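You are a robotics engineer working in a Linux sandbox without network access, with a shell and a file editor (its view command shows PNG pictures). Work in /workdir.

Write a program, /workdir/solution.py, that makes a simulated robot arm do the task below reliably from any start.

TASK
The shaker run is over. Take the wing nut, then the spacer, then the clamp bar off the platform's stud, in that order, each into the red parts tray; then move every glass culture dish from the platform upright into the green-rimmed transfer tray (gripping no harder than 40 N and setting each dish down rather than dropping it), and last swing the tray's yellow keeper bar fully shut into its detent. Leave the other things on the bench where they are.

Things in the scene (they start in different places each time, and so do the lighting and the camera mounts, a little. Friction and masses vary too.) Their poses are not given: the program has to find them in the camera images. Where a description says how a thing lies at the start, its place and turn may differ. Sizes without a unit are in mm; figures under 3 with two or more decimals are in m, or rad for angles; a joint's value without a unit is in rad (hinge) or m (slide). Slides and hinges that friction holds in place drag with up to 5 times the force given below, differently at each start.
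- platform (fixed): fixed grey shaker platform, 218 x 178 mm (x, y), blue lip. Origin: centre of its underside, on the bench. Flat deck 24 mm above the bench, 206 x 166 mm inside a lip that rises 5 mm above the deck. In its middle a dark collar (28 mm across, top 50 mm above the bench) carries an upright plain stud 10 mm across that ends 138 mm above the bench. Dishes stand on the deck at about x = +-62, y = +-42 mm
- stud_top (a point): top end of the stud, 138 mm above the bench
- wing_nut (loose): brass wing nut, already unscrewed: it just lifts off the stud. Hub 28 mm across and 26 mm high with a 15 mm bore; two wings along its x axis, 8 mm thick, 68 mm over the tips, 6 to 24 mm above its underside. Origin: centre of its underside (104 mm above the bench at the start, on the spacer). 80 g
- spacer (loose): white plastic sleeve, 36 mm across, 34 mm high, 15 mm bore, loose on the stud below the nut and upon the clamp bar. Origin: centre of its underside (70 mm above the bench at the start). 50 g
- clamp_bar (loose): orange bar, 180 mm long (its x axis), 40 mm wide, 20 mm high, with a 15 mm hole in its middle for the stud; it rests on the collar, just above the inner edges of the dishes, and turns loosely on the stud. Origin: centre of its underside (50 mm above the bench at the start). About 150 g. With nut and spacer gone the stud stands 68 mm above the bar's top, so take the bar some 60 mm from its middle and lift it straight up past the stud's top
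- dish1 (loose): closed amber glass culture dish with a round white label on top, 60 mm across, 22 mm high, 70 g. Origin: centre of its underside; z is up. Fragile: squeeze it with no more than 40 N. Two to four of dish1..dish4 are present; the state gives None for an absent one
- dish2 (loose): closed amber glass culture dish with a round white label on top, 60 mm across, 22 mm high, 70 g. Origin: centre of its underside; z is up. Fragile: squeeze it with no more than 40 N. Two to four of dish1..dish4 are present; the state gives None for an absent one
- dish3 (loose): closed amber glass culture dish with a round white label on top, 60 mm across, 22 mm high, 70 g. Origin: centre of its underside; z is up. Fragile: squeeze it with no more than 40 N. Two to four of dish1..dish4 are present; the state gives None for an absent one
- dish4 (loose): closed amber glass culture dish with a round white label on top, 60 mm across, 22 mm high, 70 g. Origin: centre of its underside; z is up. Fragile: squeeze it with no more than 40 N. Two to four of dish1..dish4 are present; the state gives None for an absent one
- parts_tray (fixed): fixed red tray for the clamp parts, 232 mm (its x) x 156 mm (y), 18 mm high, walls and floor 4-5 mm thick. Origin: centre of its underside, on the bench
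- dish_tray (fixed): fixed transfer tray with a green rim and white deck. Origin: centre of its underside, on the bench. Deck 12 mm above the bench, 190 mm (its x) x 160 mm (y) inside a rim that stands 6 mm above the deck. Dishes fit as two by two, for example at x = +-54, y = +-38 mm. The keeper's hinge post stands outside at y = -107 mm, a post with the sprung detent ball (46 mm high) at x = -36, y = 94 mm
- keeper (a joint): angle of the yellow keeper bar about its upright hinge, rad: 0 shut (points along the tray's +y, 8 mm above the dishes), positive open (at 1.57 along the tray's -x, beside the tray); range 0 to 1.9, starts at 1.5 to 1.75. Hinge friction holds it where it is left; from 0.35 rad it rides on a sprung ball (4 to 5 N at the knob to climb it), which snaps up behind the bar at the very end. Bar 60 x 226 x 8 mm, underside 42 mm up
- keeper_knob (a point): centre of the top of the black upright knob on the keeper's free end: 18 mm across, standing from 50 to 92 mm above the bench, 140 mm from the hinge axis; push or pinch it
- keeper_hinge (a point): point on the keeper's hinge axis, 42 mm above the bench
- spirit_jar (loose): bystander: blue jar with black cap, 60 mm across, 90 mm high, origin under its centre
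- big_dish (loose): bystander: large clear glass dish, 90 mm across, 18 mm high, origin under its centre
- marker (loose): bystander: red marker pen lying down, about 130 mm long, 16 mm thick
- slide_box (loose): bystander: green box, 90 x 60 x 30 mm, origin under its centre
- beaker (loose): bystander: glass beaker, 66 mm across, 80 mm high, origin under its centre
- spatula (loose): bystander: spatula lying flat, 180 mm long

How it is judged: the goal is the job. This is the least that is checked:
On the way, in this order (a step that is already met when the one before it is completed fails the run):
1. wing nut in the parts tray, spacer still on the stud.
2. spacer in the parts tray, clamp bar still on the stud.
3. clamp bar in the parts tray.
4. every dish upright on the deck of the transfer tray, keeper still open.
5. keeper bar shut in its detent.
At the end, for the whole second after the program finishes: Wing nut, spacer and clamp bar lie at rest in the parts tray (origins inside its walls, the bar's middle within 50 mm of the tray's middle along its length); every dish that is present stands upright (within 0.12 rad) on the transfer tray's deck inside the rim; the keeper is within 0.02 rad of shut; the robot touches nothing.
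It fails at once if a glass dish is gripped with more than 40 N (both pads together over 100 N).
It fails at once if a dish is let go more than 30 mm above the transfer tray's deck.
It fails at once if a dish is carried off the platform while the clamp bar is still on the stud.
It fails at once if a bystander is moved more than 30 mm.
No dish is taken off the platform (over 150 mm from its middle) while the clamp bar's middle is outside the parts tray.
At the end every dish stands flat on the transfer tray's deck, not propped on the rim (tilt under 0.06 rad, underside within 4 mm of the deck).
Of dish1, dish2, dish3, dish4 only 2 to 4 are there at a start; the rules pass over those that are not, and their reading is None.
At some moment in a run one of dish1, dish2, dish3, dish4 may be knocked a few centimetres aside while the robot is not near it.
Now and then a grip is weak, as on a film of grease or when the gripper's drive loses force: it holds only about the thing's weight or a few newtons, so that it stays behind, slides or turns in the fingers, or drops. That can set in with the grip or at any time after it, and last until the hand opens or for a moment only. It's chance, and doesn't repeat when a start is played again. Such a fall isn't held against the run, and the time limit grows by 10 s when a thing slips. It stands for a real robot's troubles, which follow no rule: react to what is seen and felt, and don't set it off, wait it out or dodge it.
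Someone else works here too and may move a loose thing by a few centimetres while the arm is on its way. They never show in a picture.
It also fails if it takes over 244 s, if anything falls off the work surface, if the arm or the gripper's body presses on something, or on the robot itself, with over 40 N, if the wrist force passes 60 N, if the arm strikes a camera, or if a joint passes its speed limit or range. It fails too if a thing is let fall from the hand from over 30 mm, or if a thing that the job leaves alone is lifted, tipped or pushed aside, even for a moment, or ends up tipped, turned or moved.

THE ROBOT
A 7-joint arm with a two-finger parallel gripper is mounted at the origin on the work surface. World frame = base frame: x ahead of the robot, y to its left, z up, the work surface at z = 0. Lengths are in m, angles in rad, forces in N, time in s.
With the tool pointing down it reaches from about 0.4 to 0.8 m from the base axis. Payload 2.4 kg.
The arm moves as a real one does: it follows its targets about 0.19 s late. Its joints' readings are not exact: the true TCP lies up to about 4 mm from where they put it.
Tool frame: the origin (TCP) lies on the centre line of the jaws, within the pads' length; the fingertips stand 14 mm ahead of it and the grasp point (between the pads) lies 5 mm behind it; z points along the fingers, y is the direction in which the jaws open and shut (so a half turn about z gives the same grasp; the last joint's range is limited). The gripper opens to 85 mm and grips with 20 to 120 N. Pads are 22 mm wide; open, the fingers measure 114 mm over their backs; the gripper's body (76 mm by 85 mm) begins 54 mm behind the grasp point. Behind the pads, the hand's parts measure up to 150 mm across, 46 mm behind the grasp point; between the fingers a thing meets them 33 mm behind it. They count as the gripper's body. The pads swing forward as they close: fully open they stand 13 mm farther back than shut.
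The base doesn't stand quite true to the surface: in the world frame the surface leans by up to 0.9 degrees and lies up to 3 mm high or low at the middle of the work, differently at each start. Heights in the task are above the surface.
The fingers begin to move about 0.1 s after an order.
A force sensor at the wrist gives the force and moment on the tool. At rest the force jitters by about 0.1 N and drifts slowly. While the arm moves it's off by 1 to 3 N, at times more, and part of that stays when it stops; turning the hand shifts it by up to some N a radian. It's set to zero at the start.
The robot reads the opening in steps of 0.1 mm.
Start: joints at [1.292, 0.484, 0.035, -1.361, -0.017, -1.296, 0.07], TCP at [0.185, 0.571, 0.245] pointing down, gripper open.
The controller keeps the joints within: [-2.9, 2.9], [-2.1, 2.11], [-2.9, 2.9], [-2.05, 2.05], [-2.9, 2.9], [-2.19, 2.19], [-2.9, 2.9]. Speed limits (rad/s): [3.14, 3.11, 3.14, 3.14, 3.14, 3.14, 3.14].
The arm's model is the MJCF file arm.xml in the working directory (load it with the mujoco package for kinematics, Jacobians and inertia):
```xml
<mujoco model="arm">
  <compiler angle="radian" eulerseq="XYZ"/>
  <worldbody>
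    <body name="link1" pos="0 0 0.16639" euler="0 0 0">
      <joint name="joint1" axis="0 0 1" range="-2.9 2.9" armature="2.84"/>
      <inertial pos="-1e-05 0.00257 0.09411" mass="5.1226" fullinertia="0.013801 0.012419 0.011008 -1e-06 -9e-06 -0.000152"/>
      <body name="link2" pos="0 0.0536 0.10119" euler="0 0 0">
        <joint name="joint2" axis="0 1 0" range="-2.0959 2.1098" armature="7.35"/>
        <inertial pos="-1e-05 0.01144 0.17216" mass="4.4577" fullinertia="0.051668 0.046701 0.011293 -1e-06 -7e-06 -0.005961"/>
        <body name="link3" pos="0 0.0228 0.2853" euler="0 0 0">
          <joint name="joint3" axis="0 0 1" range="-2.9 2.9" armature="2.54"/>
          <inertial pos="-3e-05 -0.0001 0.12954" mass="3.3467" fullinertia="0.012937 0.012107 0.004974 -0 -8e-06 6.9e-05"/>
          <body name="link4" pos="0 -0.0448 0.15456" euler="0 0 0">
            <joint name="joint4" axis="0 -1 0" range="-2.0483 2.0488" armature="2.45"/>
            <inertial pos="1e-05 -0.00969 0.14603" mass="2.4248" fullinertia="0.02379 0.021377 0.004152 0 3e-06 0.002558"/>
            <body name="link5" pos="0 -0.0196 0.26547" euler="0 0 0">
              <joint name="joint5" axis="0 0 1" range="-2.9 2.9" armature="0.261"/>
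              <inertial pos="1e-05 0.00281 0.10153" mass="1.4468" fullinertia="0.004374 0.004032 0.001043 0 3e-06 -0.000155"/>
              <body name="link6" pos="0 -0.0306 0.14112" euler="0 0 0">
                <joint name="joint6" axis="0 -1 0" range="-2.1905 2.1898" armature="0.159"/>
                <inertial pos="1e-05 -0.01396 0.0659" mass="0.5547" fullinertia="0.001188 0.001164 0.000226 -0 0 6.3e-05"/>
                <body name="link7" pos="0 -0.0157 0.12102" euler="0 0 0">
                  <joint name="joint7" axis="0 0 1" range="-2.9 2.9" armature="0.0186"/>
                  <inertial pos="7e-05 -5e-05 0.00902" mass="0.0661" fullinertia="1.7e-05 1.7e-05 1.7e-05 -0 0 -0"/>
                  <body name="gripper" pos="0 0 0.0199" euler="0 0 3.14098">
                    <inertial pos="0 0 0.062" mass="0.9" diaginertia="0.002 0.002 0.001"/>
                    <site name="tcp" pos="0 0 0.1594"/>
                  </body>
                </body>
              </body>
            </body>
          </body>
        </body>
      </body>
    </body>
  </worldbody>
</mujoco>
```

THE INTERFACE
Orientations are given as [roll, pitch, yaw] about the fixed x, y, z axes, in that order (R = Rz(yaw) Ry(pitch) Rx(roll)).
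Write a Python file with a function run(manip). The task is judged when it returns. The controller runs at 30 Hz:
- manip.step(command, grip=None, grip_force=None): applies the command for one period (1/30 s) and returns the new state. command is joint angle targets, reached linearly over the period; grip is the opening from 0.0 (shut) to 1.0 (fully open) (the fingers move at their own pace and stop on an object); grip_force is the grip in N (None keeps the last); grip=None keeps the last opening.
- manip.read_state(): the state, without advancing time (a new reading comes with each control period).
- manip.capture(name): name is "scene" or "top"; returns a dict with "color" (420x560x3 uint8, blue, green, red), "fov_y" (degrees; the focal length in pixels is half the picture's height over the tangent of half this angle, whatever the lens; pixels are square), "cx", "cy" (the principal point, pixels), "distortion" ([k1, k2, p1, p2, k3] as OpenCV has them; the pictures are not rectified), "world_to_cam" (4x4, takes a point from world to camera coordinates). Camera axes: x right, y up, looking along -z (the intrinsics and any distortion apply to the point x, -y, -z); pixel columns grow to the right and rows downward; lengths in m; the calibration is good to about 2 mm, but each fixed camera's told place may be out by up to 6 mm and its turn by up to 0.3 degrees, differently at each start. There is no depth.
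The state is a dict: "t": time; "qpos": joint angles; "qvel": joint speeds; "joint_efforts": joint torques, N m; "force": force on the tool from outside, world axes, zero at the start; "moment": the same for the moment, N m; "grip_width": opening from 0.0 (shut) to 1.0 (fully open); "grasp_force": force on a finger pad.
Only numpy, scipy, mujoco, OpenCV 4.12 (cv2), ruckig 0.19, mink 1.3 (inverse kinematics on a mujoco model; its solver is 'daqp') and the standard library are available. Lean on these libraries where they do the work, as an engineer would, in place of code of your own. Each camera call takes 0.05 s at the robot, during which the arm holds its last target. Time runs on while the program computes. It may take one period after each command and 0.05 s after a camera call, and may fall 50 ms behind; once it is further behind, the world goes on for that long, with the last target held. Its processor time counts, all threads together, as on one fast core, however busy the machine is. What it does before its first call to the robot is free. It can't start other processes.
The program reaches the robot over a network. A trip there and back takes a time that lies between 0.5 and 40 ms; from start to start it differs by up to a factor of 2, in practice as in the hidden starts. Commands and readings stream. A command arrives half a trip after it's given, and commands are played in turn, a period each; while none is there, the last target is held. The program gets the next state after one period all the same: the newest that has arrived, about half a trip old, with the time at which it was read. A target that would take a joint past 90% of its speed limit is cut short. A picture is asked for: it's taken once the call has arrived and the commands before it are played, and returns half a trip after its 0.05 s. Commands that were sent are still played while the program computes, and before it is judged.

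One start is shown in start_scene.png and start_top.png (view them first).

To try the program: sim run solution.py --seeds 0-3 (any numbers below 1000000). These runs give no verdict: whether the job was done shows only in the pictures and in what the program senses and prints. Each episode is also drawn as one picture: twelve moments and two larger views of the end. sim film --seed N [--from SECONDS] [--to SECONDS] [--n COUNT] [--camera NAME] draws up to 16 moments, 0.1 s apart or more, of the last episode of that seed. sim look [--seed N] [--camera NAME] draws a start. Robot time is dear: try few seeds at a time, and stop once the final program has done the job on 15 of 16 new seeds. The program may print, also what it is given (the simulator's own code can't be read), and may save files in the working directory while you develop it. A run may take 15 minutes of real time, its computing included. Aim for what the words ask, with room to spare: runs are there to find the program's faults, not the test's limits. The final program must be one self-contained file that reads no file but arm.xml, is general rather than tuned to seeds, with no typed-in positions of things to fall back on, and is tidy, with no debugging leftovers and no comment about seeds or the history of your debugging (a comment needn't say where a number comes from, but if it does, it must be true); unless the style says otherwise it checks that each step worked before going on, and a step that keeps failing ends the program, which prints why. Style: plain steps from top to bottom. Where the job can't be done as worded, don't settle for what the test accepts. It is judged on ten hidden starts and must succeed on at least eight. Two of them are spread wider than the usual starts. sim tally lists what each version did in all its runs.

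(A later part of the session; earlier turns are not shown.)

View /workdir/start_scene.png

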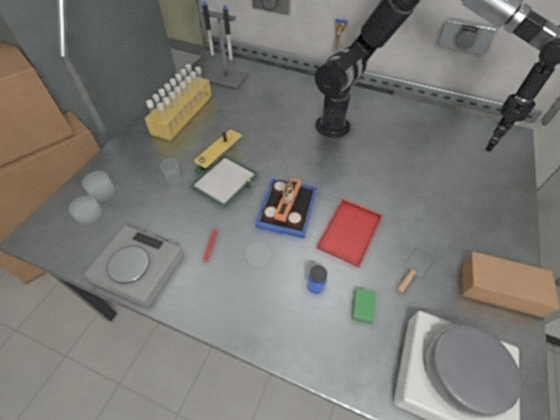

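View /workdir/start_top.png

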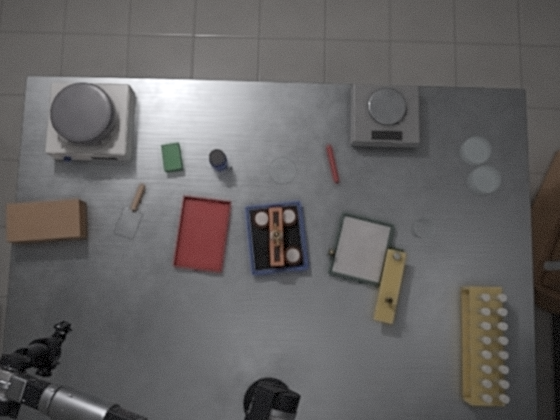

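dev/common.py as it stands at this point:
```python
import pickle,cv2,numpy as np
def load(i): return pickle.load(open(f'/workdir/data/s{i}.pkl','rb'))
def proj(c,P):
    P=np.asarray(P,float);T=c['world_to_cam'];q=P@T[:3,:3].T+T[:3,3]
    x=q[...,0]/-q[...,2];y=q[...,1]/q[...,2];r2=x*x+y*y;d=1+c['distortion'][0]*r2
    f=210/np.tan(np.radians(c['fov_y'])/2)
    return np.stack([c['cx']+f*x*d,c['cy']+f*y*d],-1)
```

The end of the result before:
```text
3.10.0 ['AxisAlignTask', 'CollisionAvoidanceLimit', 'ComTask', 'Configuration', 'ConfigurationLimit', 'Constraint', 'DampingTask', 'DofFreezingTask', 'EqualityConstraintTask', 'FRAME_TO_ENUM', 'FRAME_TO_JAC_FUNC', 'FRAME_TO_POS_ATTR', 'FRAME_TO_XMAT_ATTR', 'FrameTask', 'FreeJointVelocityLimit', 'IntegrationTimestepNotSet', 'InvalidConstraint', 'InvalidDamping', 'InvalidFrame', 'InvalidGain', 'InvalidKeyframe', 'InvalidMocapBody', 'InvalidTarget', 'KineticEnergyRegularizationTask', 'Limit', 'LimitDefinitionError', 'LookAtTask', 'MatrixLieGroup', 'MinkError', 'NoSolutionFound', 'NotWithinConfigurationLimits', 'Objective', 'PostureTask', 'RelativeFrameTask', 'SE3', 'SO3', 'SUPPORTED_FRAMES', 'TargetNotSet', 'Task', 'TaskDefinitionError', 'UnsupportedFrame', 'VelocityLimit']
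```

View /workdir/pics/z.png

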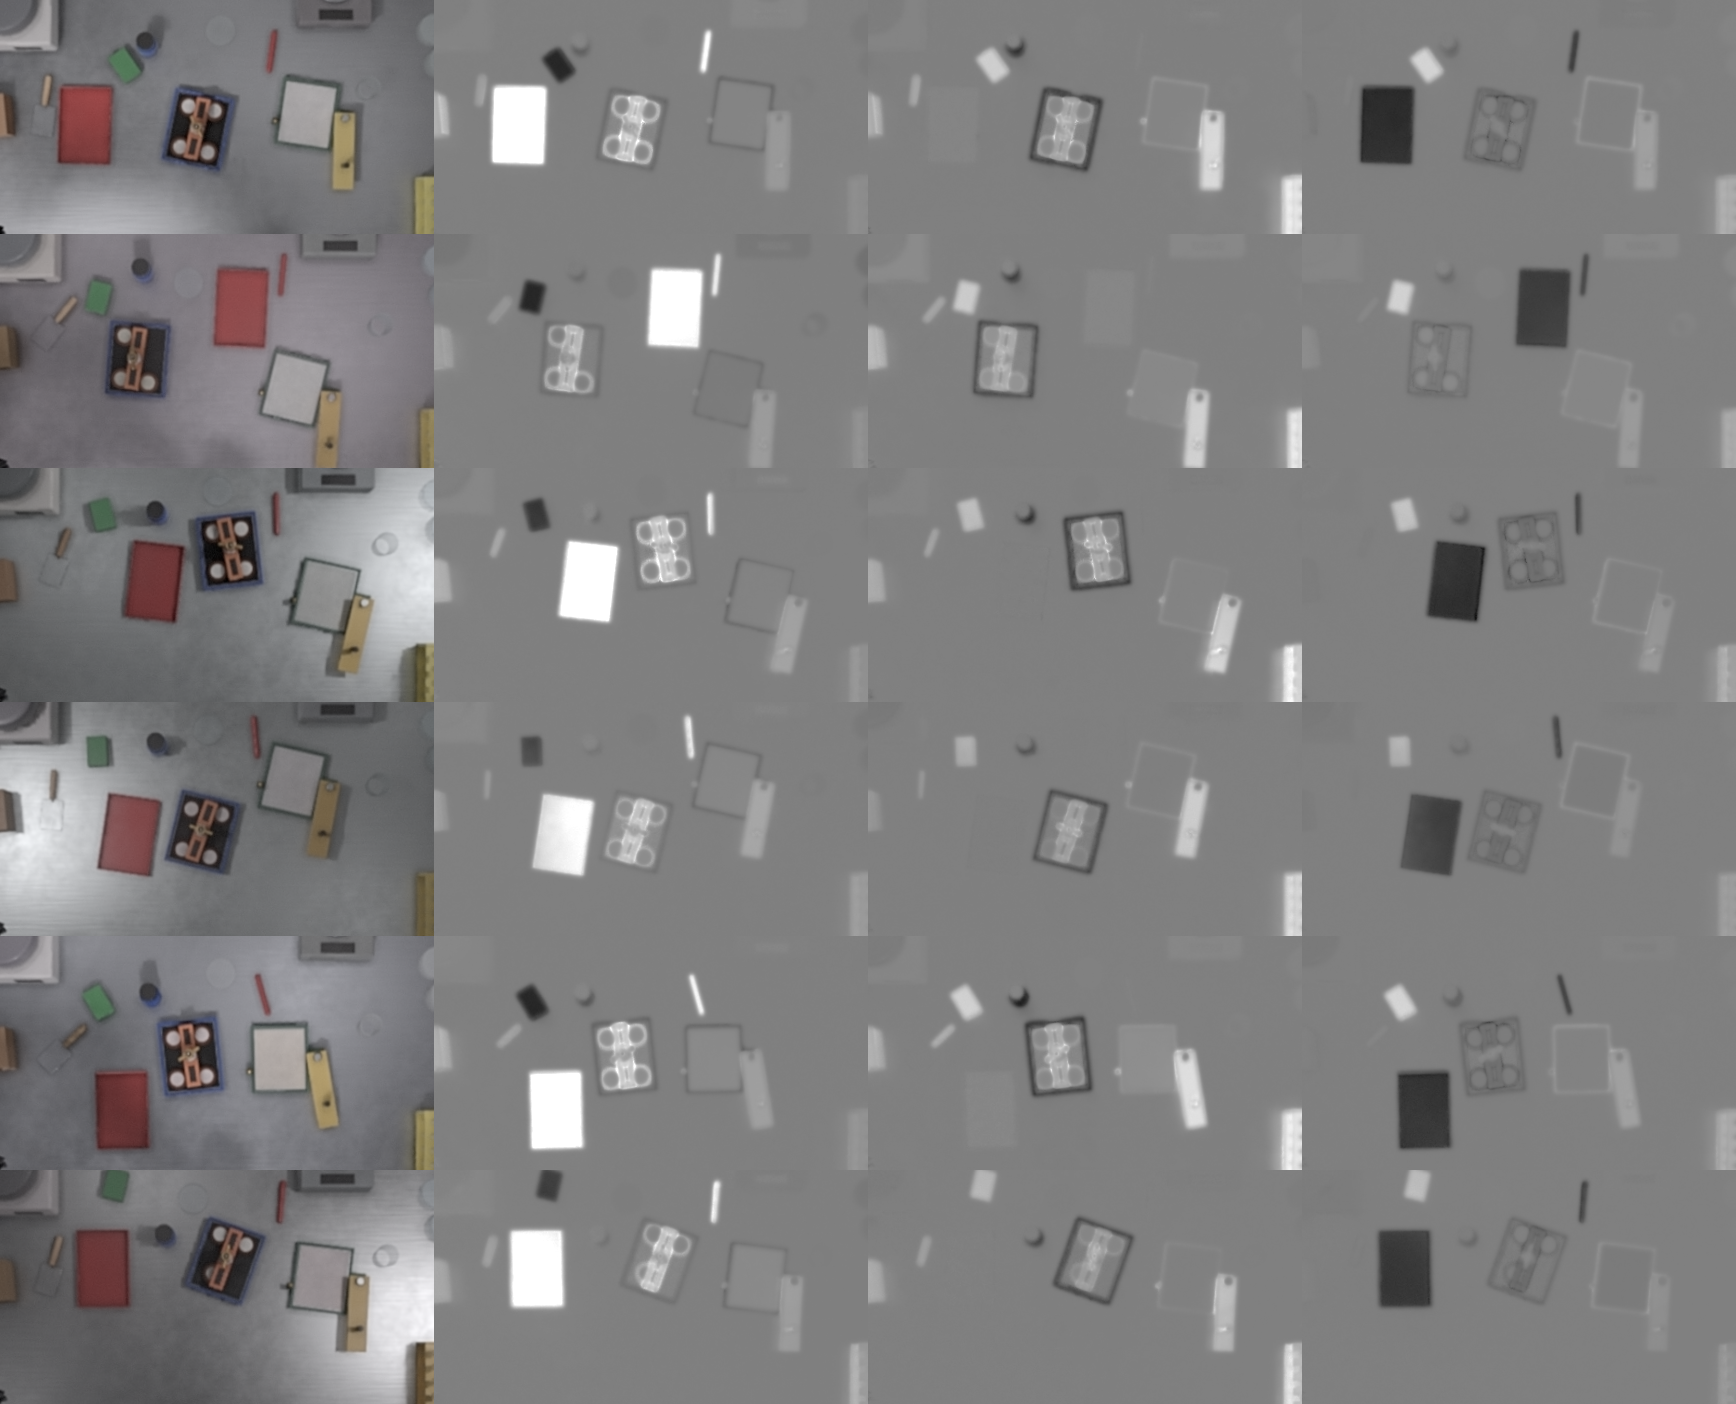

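```bash
cd /workdir; cat > dev/vis.py <<'E'
import cv2
import numpy as np
from scipy import ndimage, optimize

def rot2(a):
    c, s = np.cos(a), np.sin(a)
    return np.array([[c, -s], [s, c]])

def place(pose, points):
    out = np.array(points, float)
    out[..., :2] = out[..., :2] @ rot2(pose[2]).T + pose[:2]
    return out

def local(pose, xy):
    return (np.asarray(xy)[..., :2] - pose[:2]) @ rot2(pose[2])

def wrap(a, period=2*np.pi):
    return (a + period / 2) % period - period / 2

def rectangle(lx, ly, z, x0=0.0, step=0.004):
    pts, nrm = [], []
    for s in (-1, 1):
        for x in np.linspace(-lx/2+step, lx/2-step, int(lx/step)):
            pts.append((x0+x, s*ly/2, z)); nrm.append((0, s, 0))
        for y in np.linspace(-ly/2+step, ly/2-step, int(ly/step)):
            pts.append((x0+s*lx/2, y, z)); nrm.append((s, 0, 0))
    return np.array(pts), np.array(nrm, float)

def circle(r, z, n=32):
    a = np.arange(n) * 2*np.pi/n
    nrm = np.stack([np.cos(a), np.sin(a), 0*a], 1)
    return nrm*r + (0, 0, z), nrm

CELL=.003
GRID = np.stack(np.meshgrid(np.arange(.2,.95,CELL), np.arange(-.68,.68,CELL), indexing='ij'), -1)
def at(xy,z):
    xy=np.asarray(xy,float); return np.concatenate([xy[...,:2], np.full(xy.shape[:-1]+(1,),z)],-1)

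class View:
    def __init__(s, shots):
        c=shots[0]
        s.T=c['world_to_cam']; s.k=c['distortion'][0]; s.c=np.array([c['cx'],c['cy']])
        s.f=c['color'].shape[0]/2/np.tan(np.radians(c['fov_y'])/2)
        im=np.mean([x['color'] for x in shots],0,dtype=np.float32)
        bench=s.sample(im, at(GRID[::4,::4],0)).reshape(-1,3)
        im/=np.median(bench/(bench.mean(1,keepdims=True)+1),0)
        b,g,r=cv2.split(im)
        s.im=im
        s.light=.114*b+.587*g+.299*r
        soft=cv2.GaussianBlur(s.light,(0,0),1.2)+10
        s.red=(r-g)/soft; s.yellow=(g-b)/soft
        s.rg=r-g; s.gb=g-b
    def pixels(s,P):
        q=P@s.T[:3,:3].T+s.T[:3,3]
        n=q[...,:2]/q[...,2:]*(-1,1)
        return s.c+s.f*n*(1+s.k*(n*n).sum(-1,keepdims=True))
    def sample(s,im,P):
        uv=s.pixels(P).astype(np.float32)
        shape=uv.shape[:-1]
        uv=uv.reshape(-1,shape[-1],2)
        return cv2.remap(im,uv,None,cv2.INTER_LINEAR,borderMode=cv2.BORDER_REPLICATE).reshape(shape+im.shape[2:])
    def contrast(s,im,outline,pose,d=.003):
        p,n=outline
        v=s.sample(im,place(pose,np.stack([p-d*n,p+d*n])))
        return v[0]-v[1]
    def refine(s,terms,pose,turn=True):
        n=3 if turn else 2
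        def full(x): return np.array(pose)+np.append(x,0)[:3]*(.001,.001,.01)
        def cost(x):
            return -sum(np.tanh(s.contrast(im,o,full(x))/k).mean() for im,o,k in terms)
        r=optimize.minimize(cost,np.zeros(n),method='Nelder-Mead',options=dict(initial_simplex=np.vstack([np.zeros(n),2*np.eye(n)]),xatol=.05,fatol=1e-3))
        return full(r.x), -r.fun
    def search(s,im,z,lx,ly,band=None):
        plan=s.sample(im,at(GRID,z))
        h=int((np.hypot(lx,ly)/2+.02)/CELL)
        g=np.stack(np.meshgrid(*[np.arange(-h,h+1)*CELL]*2,indexing='ij'),-1)
        best=(-np.inf,None)
        for a in np.radians(np.arange(-90,90,5)):
            d=(np.abs(g@rot2(a))-(lx/2,ly/2)).max(-1)
            pos=(d<0) if band is None else (abs(d)<band)
            neg=~pos&(abs(d)<.018)
            sc=cv2.filter2D(plan,-1,(pos/pos.sum()-neg/neg.sum()).astype(np.float32))
            i=np.unravel_index(sc.argmax(),sc.shape)
            if sc[i]>best[0]: best=(sc[i],np.append(GRID[i],a))
        return best[1],best[0]
E
cat > dev/v2.py <<'E'
from common import *
from vis import *
import time
np.set_printoptions(precision=4,suppress=True,linewidth=200)
tiles=[];tiles2=[]
for i in range(20):
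    d=load(i);t=time.time()
    v=View(d['top'][:3]);w=View(d['scene'][:3])
    p0,s1=v.search(np.clip(-v.yellow,0,.2),.027,.214,.174,.006)
    r0,s2=v.search(np.clip(v.red,0,.4),.015,.232,.156)
    g0,s3=v.search(np.clip(-v.red,0,.06),.018,.198,.168,.005)
    p,a=v.refine([(v.light,rectangle(.206,.166,.027),-60)],p0)
    p2,a2=v.refine([(v.gb,rectangle(.222,.182,.02),-40)],p0)
    r,b=v.refine([(v.rg,rectangle(.232,.156,.012),80)],r0)
    g,c=v.refine([(v.light,rectangle(.19,.16,.015),80)],g0)
    ps,_=w.refine([(w.light,rectangle(.206,.166,.027),-60)],p)
    gs,_=w.refine([(w.light,rectangle(.19,.16,.015),80)],g)
    print(i,np.array([s1,s2,s3,a,b,c]).round(2),p,r,g,(p2-p)*1000//.1/10,(ps-p)*1000//.1/10,(gs-g)*1000//.1/10,round(time.time()-t,2))
    for T,pose,z,h,sz in ((tiles,p,.046,(.13,.11),(.206,.166)),(tiles2,g,.05,(.24,.16),(.19,.16))):
        G=np.stack(np.meshgrid(np.arange(h[0],-h[0],-.001),np.arange(h[1],-h[1],-.001),indexing='ij'),-1)
        T.append((v,pose,G,z))
pickle.dump([(t[1],u[1]) for t,u in zip(tiles,tiles2)],open('data/poses.pkl','wb'))
def mean(T,z): return np.mean([v.sample(v.im,place(p,at(G,z))) for v,p,G,_ in T],0)
a=[cv2.resize(mean(tiles,z),None,fx=2,fy=2) for z in (.027,.07,.13)]
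cv2.imwrite('pics/z.png',np.hstack(a)*1.5)
cv2.imwrite('pics/z2.png',np.hstack([cv2.resize(mean(tiles2,z),None,fx=2,fy=2) for z in (.015,.05)])*1.3)
E
python dev/v2.py
```

View /workdir/pics/z.png

View /workdir/pics/z2.png

```text
0 [0.11 0.29 0.03 0.35 0.27 0.31] [ 0.5102  0.0651 -0.2004] [ 0.5258  0.3991 -0.025 ] [ 0.5606 -0.2709 -0.1501] [ 2.8 -6.7 -2.1] [ 8.5 -9.3  7.1] [12.1 -8.8  5.7] 0.7
1 [0.11 0.3  0.03 0.49 0.26 0.3 ] [ 0.5046  0.2525 -0.0813] [0.6575 0.0277 0.0641] [ 0.6409 -0.2117  0.0125] [ 6.1 -6.2  0.3] [24.  -5.4 -4.7] [-10.8   2.8  -0.4] 0.7
2 [0.1  0.31 0.03 0.63 0.22 0.33] [ 0.4974  0.2965 -0.0934] [ 0.5214 -0.0787 -0.1334] [ 0.5711 -0.3268 -0.1091] [-6.7 -5.3  2.2] [ 9.6  4.2 -1. ] [ 0.1  8.4 -7.3] 0.7
3 [0.1  0.32 0.03 0.43 0.23 0.27] [ 0.5952 -0.0819 -0.2795] [ 0.5349  0.1636 -0.099 ] [ 0.5567 -0.3001 -0.1029] [-6.3 -4.3 11.5] [10.5 -6.4 30.5] [ 13.4   7.4 -16.5] 0.68
4 [0.12 0.31 0.03 0.29 0.28 0.38] [ 0.4689  0.2854 -0.4298] [ 0.5603  0.0293 -0.1037] [ 0.5904 -0.1937 -0.1183] [ 1.8 -8.3 11.9] [-5.9 13.3 59.7] [-8.2 -8.   3.8] 0.66
5 [0.1  0.33 0.03 0.33 0.24 0.04] [0.5262 0.0881 0.3938] [0.4831 0.335  0.1311] [0.4805 0.1089 0.6102] [-2.2 -6.8  1.6] [12.8  1.4 10. ] [-11.9  -7.2 132.6] 0.68
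6 [0.1  0.31 0.02 0.32 0.23 0.01] [ 0.5303  0.2438 -0.079 ] [ 0.6791 -0.0726 -0.0507] [ 0.5208  0.2616 -0.0942] [-5.7 -5.5  2.5] [-9.3  2.8  2.3] [-7.5 -0.1 23.5] 0.69
7 [0.1  0.31 0.03 0.52 0.26 0.32] [ 0.6375  0.0867 -0.3283] [0.5981 0.3197 0.1025] [ 0.5563 -0.3183 -0.1843] [-6.2 -3.8  2.1] [ 3.2  2.2 10.6] [-6.6  5.8 11.9] 0.67
8 [0.1  0.33 0.03 0.45 0.22 0.32] [0.6113 0.1259 0.2775] [0.5912 0.3441 0.1175] [ 0.5598 -0.1539 -0.2537] [-3.5 -7.4  0.6] [ 7.5  7.1 -4.4] [-5.3  7.1 15.5] 0.69
9 [0.11 0.31 0.02 0.24 0.27 0.4 ] [ 0.4781  0.2163 -0.4206] [ 0.5425 -0.0266 -0.0419] [ 0.4613 -0.2792 -0.2129] [  2.    0.7 107.7] [  2.1  -1.3 105.5] [10.4  2.4 13.7] 0.7
10 [0.11 0.32 0.02 0.23 0.23 0.1 ] [ 0.4414  0.3555 -0.3479] [ 0.6212  0.0082 -0.1114] [ 0.4415  0.3315 -0.0999] [  0.6  -2.3 108.6] [  2.   -9.7 107.6] [   8.8   -3.3 -133.3] 0.69
11 [0.09 0.31 0.03 0.36 0.24 0.3 ] [0.4778 0.2587 0.0583] [0.601  0.0256 0.099 ] [ 0.5794 -0.2466 -0.0806] [ 6.3 -4.7 -8.9] [-0.7  2.9 -3.9] [4.6 8.  5.7] 0.63
12 [0.1  0.32 0.02 0.38 0.19 0.38] [ 0.6576 -0.0288  0.1102] [ 0.5626  0.1872 -0.1154] [ 0.5175 -0.3243 -0.2367] [-4.4 -8.5  3.2] [ -9.1 -20.   -0.6] [ 5.9 -7.1 12.8] 0.65
13 [0.09 0.33 0.03 0.39 0.18 0.23] [ 0.5186  0.0492 -0.245 ] [ 0.5043  0.2666 -0.1509] [ 0.665  -0.2268 -0.2341] [-6.4 -4.3  0.6] [ 12.1 -23.8  -2.6] [-10.   -2.8   8.9] 0.65
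14 [0.11 0.29 0.03 0.38 0.23 0.09] [0.4868 0.1482 0.502 ] [0.4166 0.3853 0.0745] [0.4622 0.1531 0.5103] [-7.1  2.7  3. ] [-10.9   4.4  -3. ] [ -3.3  14.9 -37.4] 0.67
15 [0.1  0.33 0.02 0.3  0.17 0.01] [ 0.4557  0.2198 -0.3977] [ 0.5973 -0.0497 -0.0433] [ 0.4529  0.225  -0.6431] [-6.2 -3.5 -0.4] [-4.2  4.  32.6] [ -9.5   2.8 253.6] 0.68
16 [0.11 0.3  0.02 0.29 0.21 0.34] [0.4795 0.1034 0.0912] [0.3918 0.303  0.107 ] [ 0.4578 -0.2371 -0.2091] [-4.7 -7.7 -2.2] [ 0.  -3.1  3.6] [14.4 14.1  6.5] 0.68
17 [0.09 0.3  0.02 0.51 0.24 0.29] [0.4502 0.2558 0.0047] [ 0.4234 -0.0279  0.0299] [ 0.4786 -0.2902 -0.2423] [ 6.3 -6.1  1.6] [ 7.8 -7.2  0.8] [-5.7  5.3 26.9] 0.69
18 [0.11 0.31 0.03 0.28 0.2  0.37] [ 0.5408  0.0795 -0.0017] [0.3804 0.2858 0.0268] [ 0.5345 -0.1887  0.0155] [ -1.8   0.2 104.3] [ -4.5  -1.5 102.3] [5.3 2.4 3. ] 0.68
19 [0.1  0.3  0.02 0.36 0.17 0.05] [ 0.6316 -0.0329 -0.3453] [0.6063 0.3435 0.0121] [ 0.6083 -0.0515 -0.2142] [-2.7  7.2  2.8] [-4.2 -7.3  9.7] [  3.3 -16.6 -66.6] 0.68
[ WARN:0@14.513] global loadsave.cpp:1063 imwrite_ Unsupported depth image for selected encoder is fallbacked to CV_8U.
```

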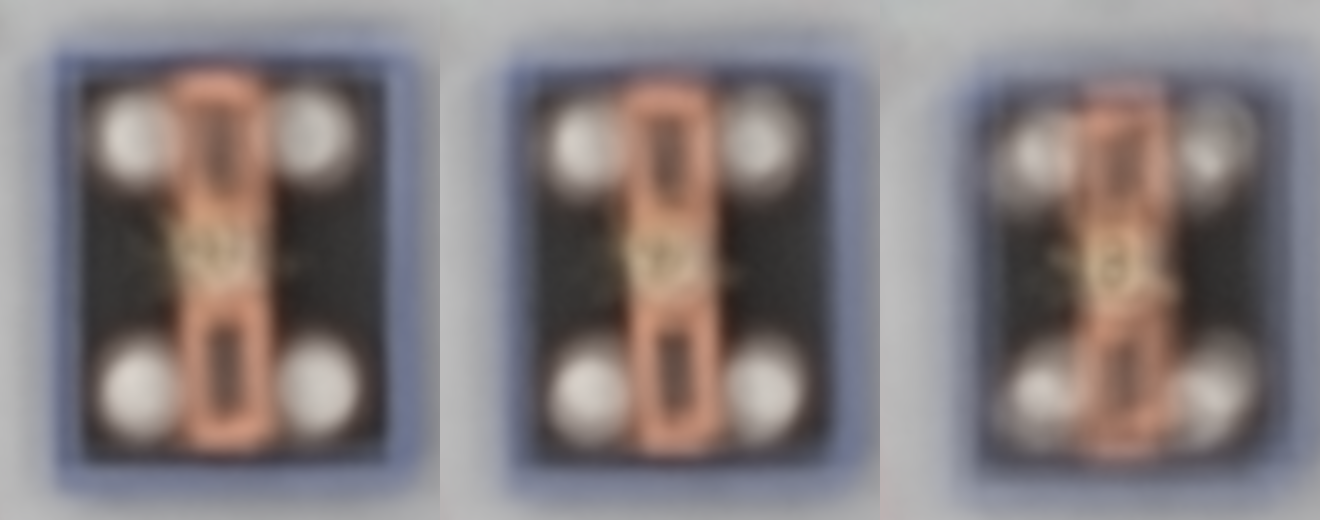

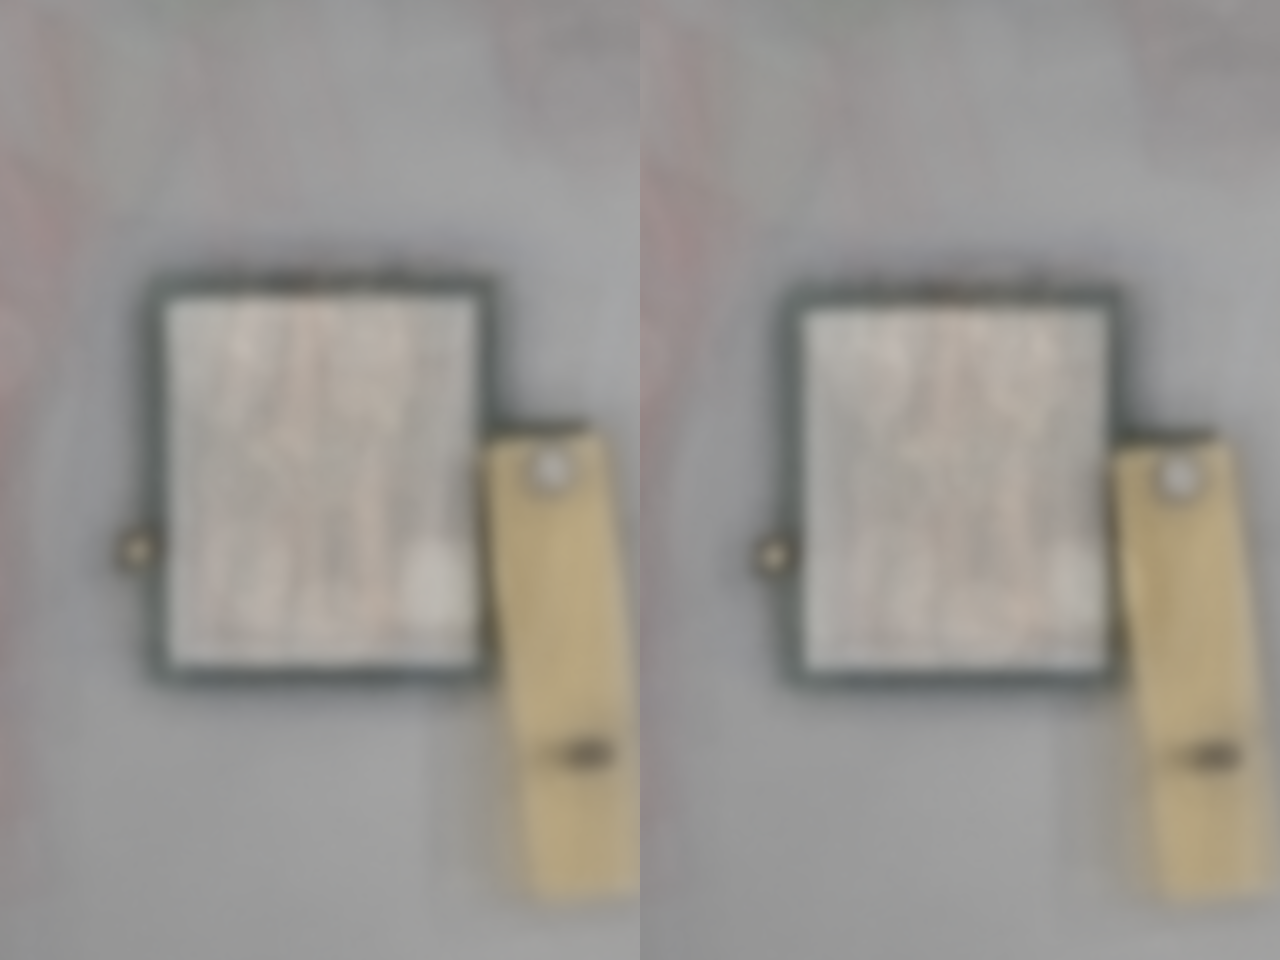

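```bash
cd /workdir; cat > dev/v2.py <<'E'
from common import *
from vis import *
np.set_printoptions(precision=1,suppress=True,linewidth=200)
def free(v,im,z,k,pose,size,x0=0):
    p,n=rectangle(*size,z,x0)
    def cost(x):
        o=(p+n*(x[3]/2000,x[4]/2000,0),n)
        return -np.tanh(v.contrast(im,o,pose+x[:3]*(.001,.001,.01))/k).mean()
    r=optimize.minimize(cost,np.zeros(5),method='Nelder-Mead',options=dict(initial_simplex=np.vstack([np.zeros(5),2*np.eye(5)])))
    return pose+r.x[:3]*(.001,.001,.01), np.array(size)*1000+r.x[3:]
tiles=[];tiles2=[]
for i in range(20):
    d=load(i)
    v=View(d['top'][:3]);w=View(d['scene'][:3])
    p0,s1=v.search(np.clip(-v.yellow,0,.2),.027,.214,.174,.006)
    r0,s2=v.search(np.clip(v.red,0,.4),.015,.232,.156)
    g0,s3=v.search(np.clip(np.minimum(-v.red,v.yellow*3),0,.06),.018,.198,.168,.005)
    p,a=free(v,v.light,.025,-60,p0,(.196,.156))
    p2,a2=free(v,v.gb,.02,-40,p0,(.222,.182))
    r,b=free(v,v.rg,.012,80,r0,(.232,.156))
    g,c=free(v,v.light,.015,80,g0,(.188,.158))
    h=place(g,[0,-.107])
    angs=g[2]+np.pi/2+np.arange(0,1.9,.02)
    k0=max((np.append(h,t) for t in angs),key=lambda q:v.contrast(v.gb,rectangle(.226,.06,.05,.093),q,.005).mean())
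    k,e=free(v,v.gb,.048,80,k0,(.226,.06),.093)
    print(i,round(s3*100,1),a,a2,b,c,e,(p2-p)*1000,(p0-p)*1000,(g0-g)*1000,local(k0,k)*1000,'%.3f'%(k[2]-g[2]-np.pi/2))
    for T,pose,z,h,sz in ((tiles,p,.046,(.13,.11),(.206,.166)),(tiles2,g,.05,(.24,.16),(.19,.16))):
        G=np.stack(np.meshgrid(np.arange(h[0],-h[0],-.001),np.arange(h[1],-h[1],-.001),indexing='ij'),-1)
        T.append((v,pose,G,z))
def mean(T,z): return np.mean([v.sample(v.im,place(p,at(G,z))) for v,p,G,_ in T],0)
a=[cv2.resize(mean(tiles,z),None,fx=2,fy=2) for z in (.027,.07,.13)]
cv2.imwrite('pics/z.png',(np.hstack(a)*1.5).clip(0,255).astype('u1'))
E
python dev/v2.py
```

View /workdir/pics/z.png

```text
0 3.0 [199.5 152.3] [226.4 185.5] [231.7 157.1] [181.8 152. ] [228.5  62.4] [-1.4  0.8 -5.4] [-2.   0.3 24.4] [  1.8   1.6 -25.8] [ 1.3 -0.1] 1.698
1 2.6 [195.8 152.8] [227.1 187.6] [233.5 157.3] [185.9 150.4] [227.8  61.2] [0.2 0.8 2.1] [-1.3 -1.6 -4.9] [ 0.7 -2.2  3.4] [0.2 1.5] 1.516
2 2.5 [194.5 153.1] [226.7 187.1] [231.  157.2] [183.4 151.5] [227.7  62.5] [0.1 0.3 6.4] [ 0.  -2.2 11.8] [ 1.3 -0.4 38.6] [1.2 0.7] 1.664
3 2.5 [191.1 152.6] [227.8 186.5] [231.3 155.5] [182. 151.] [228.7  61.6] [ 2.2 -0.5 -0.9] [ 0.3 -0.5  7.9] [ 0.7 -0.8 36.8] [ 1.7 -0.3] 1.649
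4 2.7 [195.5 152.2] [227.2 188.2] [232.4 155.3] [182.4 153. ] [228.9  60.8] [-0.2  0.5  2.5] [ -0.9   0.7 -14.8] [-0.7 -0.2 33. ] [0.8 0.4] 1.685
5 2.3 [204.6 152.5] [227.1 187.4] [230.2 155.2] [180.7 150.1] [226.   61.1] [-4.1 -1.4  1.6] [-3.9 -1.1 40.8] [ 0.5 -0.2 32.7] [ 0.8 -0.4] 1.680
6 1.9 [197.6 153.1] [227.  186.6] [233.2 155.7] [183.9 154.1] [228.2  60.4] [-0.5  0.9  3.6] [-1.2  0.3 -5.2] [  0.6  -0.8 -16.3] [1.9 0.6] 1.744
7 3.1 [194.4 152.1] [227.  187.1] [232.5 156.5] [182.3 151.5] [228.6  61.8] [1.  0.4 3.6] [ -1.5  -0.5 -20.2] [-1.4  0.1 -0.3] [ 1.4 -0.2] 1.616
8 3.2 [189.4 152.1] [225.9 186. ] [230.2 155.6] [182.8 152.3] [228.1  61.3] [2.2 1.1 0.6] [  2.4   0.4 -12.7] [  0.9   0.2 -13.5] [1.1 0.5] 1.704
9 2.5 [197.6 153.3] [226.8 187.4] [231.8 155.9] [185.2 152.8] [226.8  59.8] [-0.2  0.5  7.4] [ -1.2   0.9 -26.4] [ 0.6  0.4 32.6] [-1.   0.5] 1.561
10 2.3 [196.2 152.2] [226.  187.6] [232.1 154.8] [183.9 152.9] [227.2  60.6] [-0.3  0.7  3.8] [  0.5  -0.6 -20.5] [  0.6  -0.7 -38.8] [ 0.6 -0. ] 1.572
11 2.6 [196.4 153.5] [226.7 187.5] [232.7 156.5] [182.4 152.4] [227.6  61.3] [ 0.3  0.8 -4.4] [ 1.2 -0.3 24.1] [ 0.6  0.4 -9.7] [0.9 0.5] 1.682
12 2.3 [190.9 152.3] [226.6 185.7] [231.3 156.7] [186.2 156.5] [227.7  59.9] [ 2.  -0.4  1.2] [  1.6   1.9 -22.9] [  0.1  -0.  -30.3] [0.1 0.3] 1.575
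13 2.6 [197.  153.3] [225.9 186.4] [230.1 154.6] [182.7 151.7] [228.7  60.4] [-0.2  0.6  4.3] [ -0.4   1.5 -14. ] [ -0.4   0.1 -34.5] [ 0.4 -0. ] 1.615
14 2.1 [206.  153.6] [227.4 186.9] [232.2 157.9] [183.1 153.4] [229.1  61.2] [-4.4 -2.5  2.2] [-5.  -2.1 18.9] [ -0.5  -0.8 -36.2] [ 2.2 -0. ] 1.680
15 1.3 [198.5 153.6] [226.1 187. ] [230.5 154.3] [186.3 157.2] [227.1  60. ] [ 1.3  0.8 -0.3] [  0.6   1.3 -41.2] [ 1.2 -0.4 -7.7] [ 2.  -0.5] 1.735
16 2.4 [196.3 153.2] [226.5 186.4] [231.8 158.6] [184.9 154.1] [229.2  60.1] [-0.4 -0.2  3.6] [-2.2  1.2  1.4] [ 0.3  0.5 33.7] [ 0.9 -1.9] 1.678
17 2.5 [195.2 152.9] [226.1 186.5] [232.8 156. ] [181.9 151.1] [226.2  61.1] [ 0.5  0.2 -0.3] [-1.3  0.1 -3.1] [  1.1  -0.5 -36.1] [ 0.5 -0.1] 1.749
18 2.8 [194.8 151.9] [226.8 185.4] [234.3 157.3] [184.9 152.4] [227.8  61. ] [ 0.6  0.4 -0. ] [  0.6  -0.4 -17.7] [  0.7   0.4 -17.3] [ 1.7 -0. ] 1.722
19 1.9 [192.8 153.5] [227.1 186.7] [232.7 158.9] [185.5 155.9] [225.8  58.6] [ 1.  -0.6 -0.6] [ 1.1 -1.  -8.4] [ 1.   0.4 41. ] [ 0.  -1.3] 1.656
```

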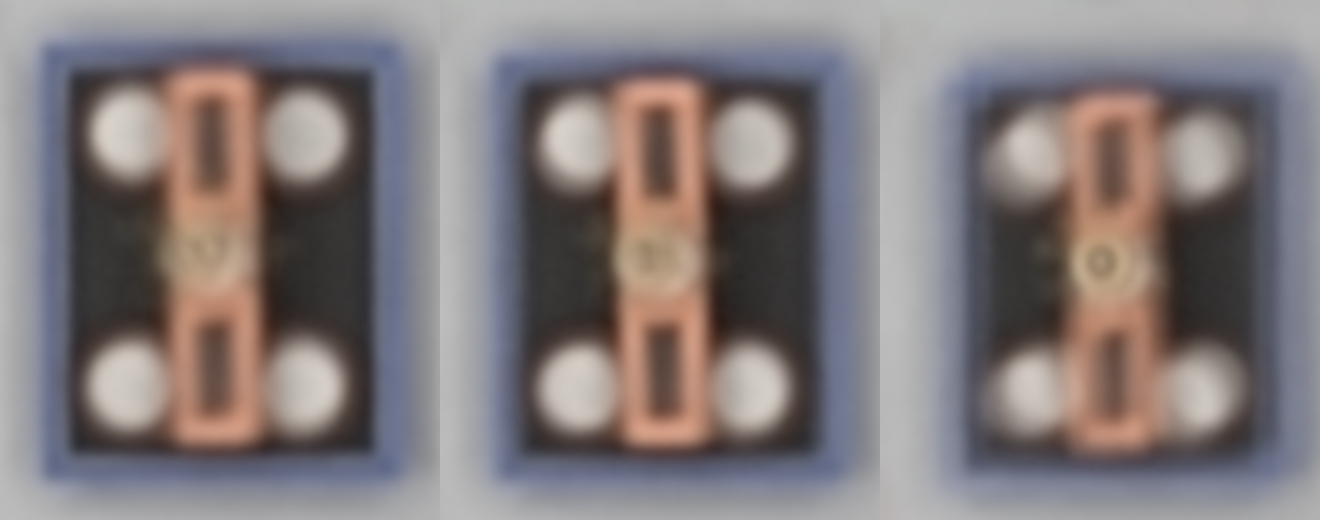

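```bash
cd /workdir; cat > dev/k.py <<'E'
import mujoco,numpy as np
from scipy.optimize import minimize
m=mujoco.MjModel.from_xml_path('arm.xml');d=mujoco.MjData(m)
def fk(q):
    d.qpos[:]=q;mujoco.mj_kinematics(m,d);return d.site_xpos[0].copy(),d.site_xmat[0].reshape(3,3).copy()
np.set_printoptions(precision=3,suppress=True)
print(*fk([1.292, 0.484, 0.035, -1.361, -0.017, -1.296, 0.07]))
for z in (.03,.045,.08,.15,.25):
  for q3 in (0,.4,-.4,.8,-.8,1.2,-1.2):
    cons=[dict(type='eq',fun=lambda q:np.r_[fk(q)[0][1:]-(0,z),fk(q)[1][:2,2],q[2]-q3])]
    r=minimize(lambda q:fk(q)[0][0],[0,.3,q3,-1.9,0,-.9,0],constraints=cons,bounds=[(-2.8,2.8)]*3+[(-2.02,0)]+[(-2.8,2.8),(-2.1,2.1),(0,0)])
    print(z,q3,round(r.fun,3),r.x)
E
python dev/k.py
```

```text
[0.185 0.571 0.246] [[ 0.308  0.952  0.   ]
 [ 0.952 -0.308  0.001]
 [ 0.001  0.    -1.   ]]
0.03 0 0.448 [ 0.077  0.484  0.    -2.02   0.    -0.638  0.   ]
0.03 0.4 0.485 [-0.253  0.488  0.4   -2.02  -0.291 -0.688  0.   ]
0.03 -0.4 0.41 [ 0.409  0.546 -0.4   -2.02   0.346 -0.64   0.   ]
0.03 0.8 0.516 [-0.561  0.561  0.8   -2.02  -0.565 -0.793  0.   ]
0.03 -0.8 0.376 [ 0.707  0.712 -0.8   -2.02   0.769 -0.739  0.   ]
0.03 1.2 0.541 [-0.826  0.745  1.2   -2.02  -0.85  -1.     0.   ]
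0.03 -1.2 -0.367 [-2.217  2.553 -1.2   -1.177  2.499  2.1    0.   ]
0.045 0 0.446 [ 0.077  0.45   0.    -2.02   0.    -0.672  0.   ]
0.045 0.4 0.481 [-0.253  0.454  0.4   -2.02  -0.263 -0.717  0.   ]
0.045 -0.4 0.409 [ 0.412  0.509 -0.4   -2.02   0.31  -0.67   0.   ]
0.045 0.8 0.513 [-0.562  0.523  0.8   -2.02  -0.517 -0.81   0.   ]
0.045 -0.8 0.375 [ 0.716  0.667 -0.8   -2.02   0.705 -0.753  0.   ]
0.045 1.2 0.537 [-0.829  0.698  1.2   -2.02  -0.794 -0.997  0.   ]
0.045 -1.2 -0.729 [-2.8    1.35  -1.2   -1.027 -1.957  1.38   0.   ]
0.08 0 0.438 [ 0.078  0.371  0.    -2.02  -0.    -0.751  0.   ]
0.08 0.4 0.472 [-0.256  0.374  0.4   -2.02  -0.203 -0.785  0.   ]
0.08 -0.4 0.404 [ 0.421  0.421 -0.4   -2.02   0.237 -0.745  0.   ]
0.08 0.8 0.503 [-0.568  0.432  0.8   -2.02  -0.41  -0.854  0.   ]
0.08 -0.8 0.372 [ 0.74   0.558 -0.8   -2.02   0.561 -0.794  0.   ]
0.08 1.2 0.528 [-0.839  0.586  1.2   -2.02  -0.661 -0.998  0.   ]
0.08 -1.2 -0.725 [-2.8    1.298 -1.2   -1.022 -2.001  1.413  0.   ]
0.15 0 0.414 [ 0.083  0.206  0.    -2.02   0.    -0.915  0.   ]
0.15 0.4 0.445 [-0.268  0.208  0.4   -2.02  -0.1   -0.932  0.   ]
0.15 -0.4 0.383 [ 0.451  0.237 -0.4   -2.02   0.116 -0.906  0.   ]
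0.15 0.8 0.474 [-0.595  0.244  0.8   -2.02  -0.213 -0.961  0.   ]
0.15 -0.8 0.355 [ 0.812  0.325 -0.8   -2.02   0.294 -0.912  0.   ]
0.15 1.2 0.499 [-0.885  0.344  1.2   -2.02  -0.377 -1.025  0.   ]
0.15 -1.2 -0.713 [-2.8    1.193 -1.2   -1.006 -2.087  1.484  0.   ]
0.25 0 0.353 [ 0.097 -0.054  0.    -2.02   0.    -1.176  0.   ]
0.25 0.4 0.383 [-0.31  -0.055  0.4   -2.02   0.023 -1.172  0.   ]
0.25 -0.4 0.324 [ 0.546 -0.064 -0.4   -2.02  -0.027 -1.181  0.   ]
0.25 0.8 0.41 [-0.691 -0.066  0.8   -2.02   0.052 -1.168  0.   ]
0.25 -0.8 0.304 [ 1.056 -0.099 -0.8   -2.02  -0.077 -1.192  0.   ]
0.25 1.2 0.428 [-1.071 -0.109  1.2   -2.02   0.111 -1.164  0.   ]
0.25 -1.2 0.312 [ 1.575 -0.121 -1.2   -1.986 -0.12  -1.202  0.   ]
```

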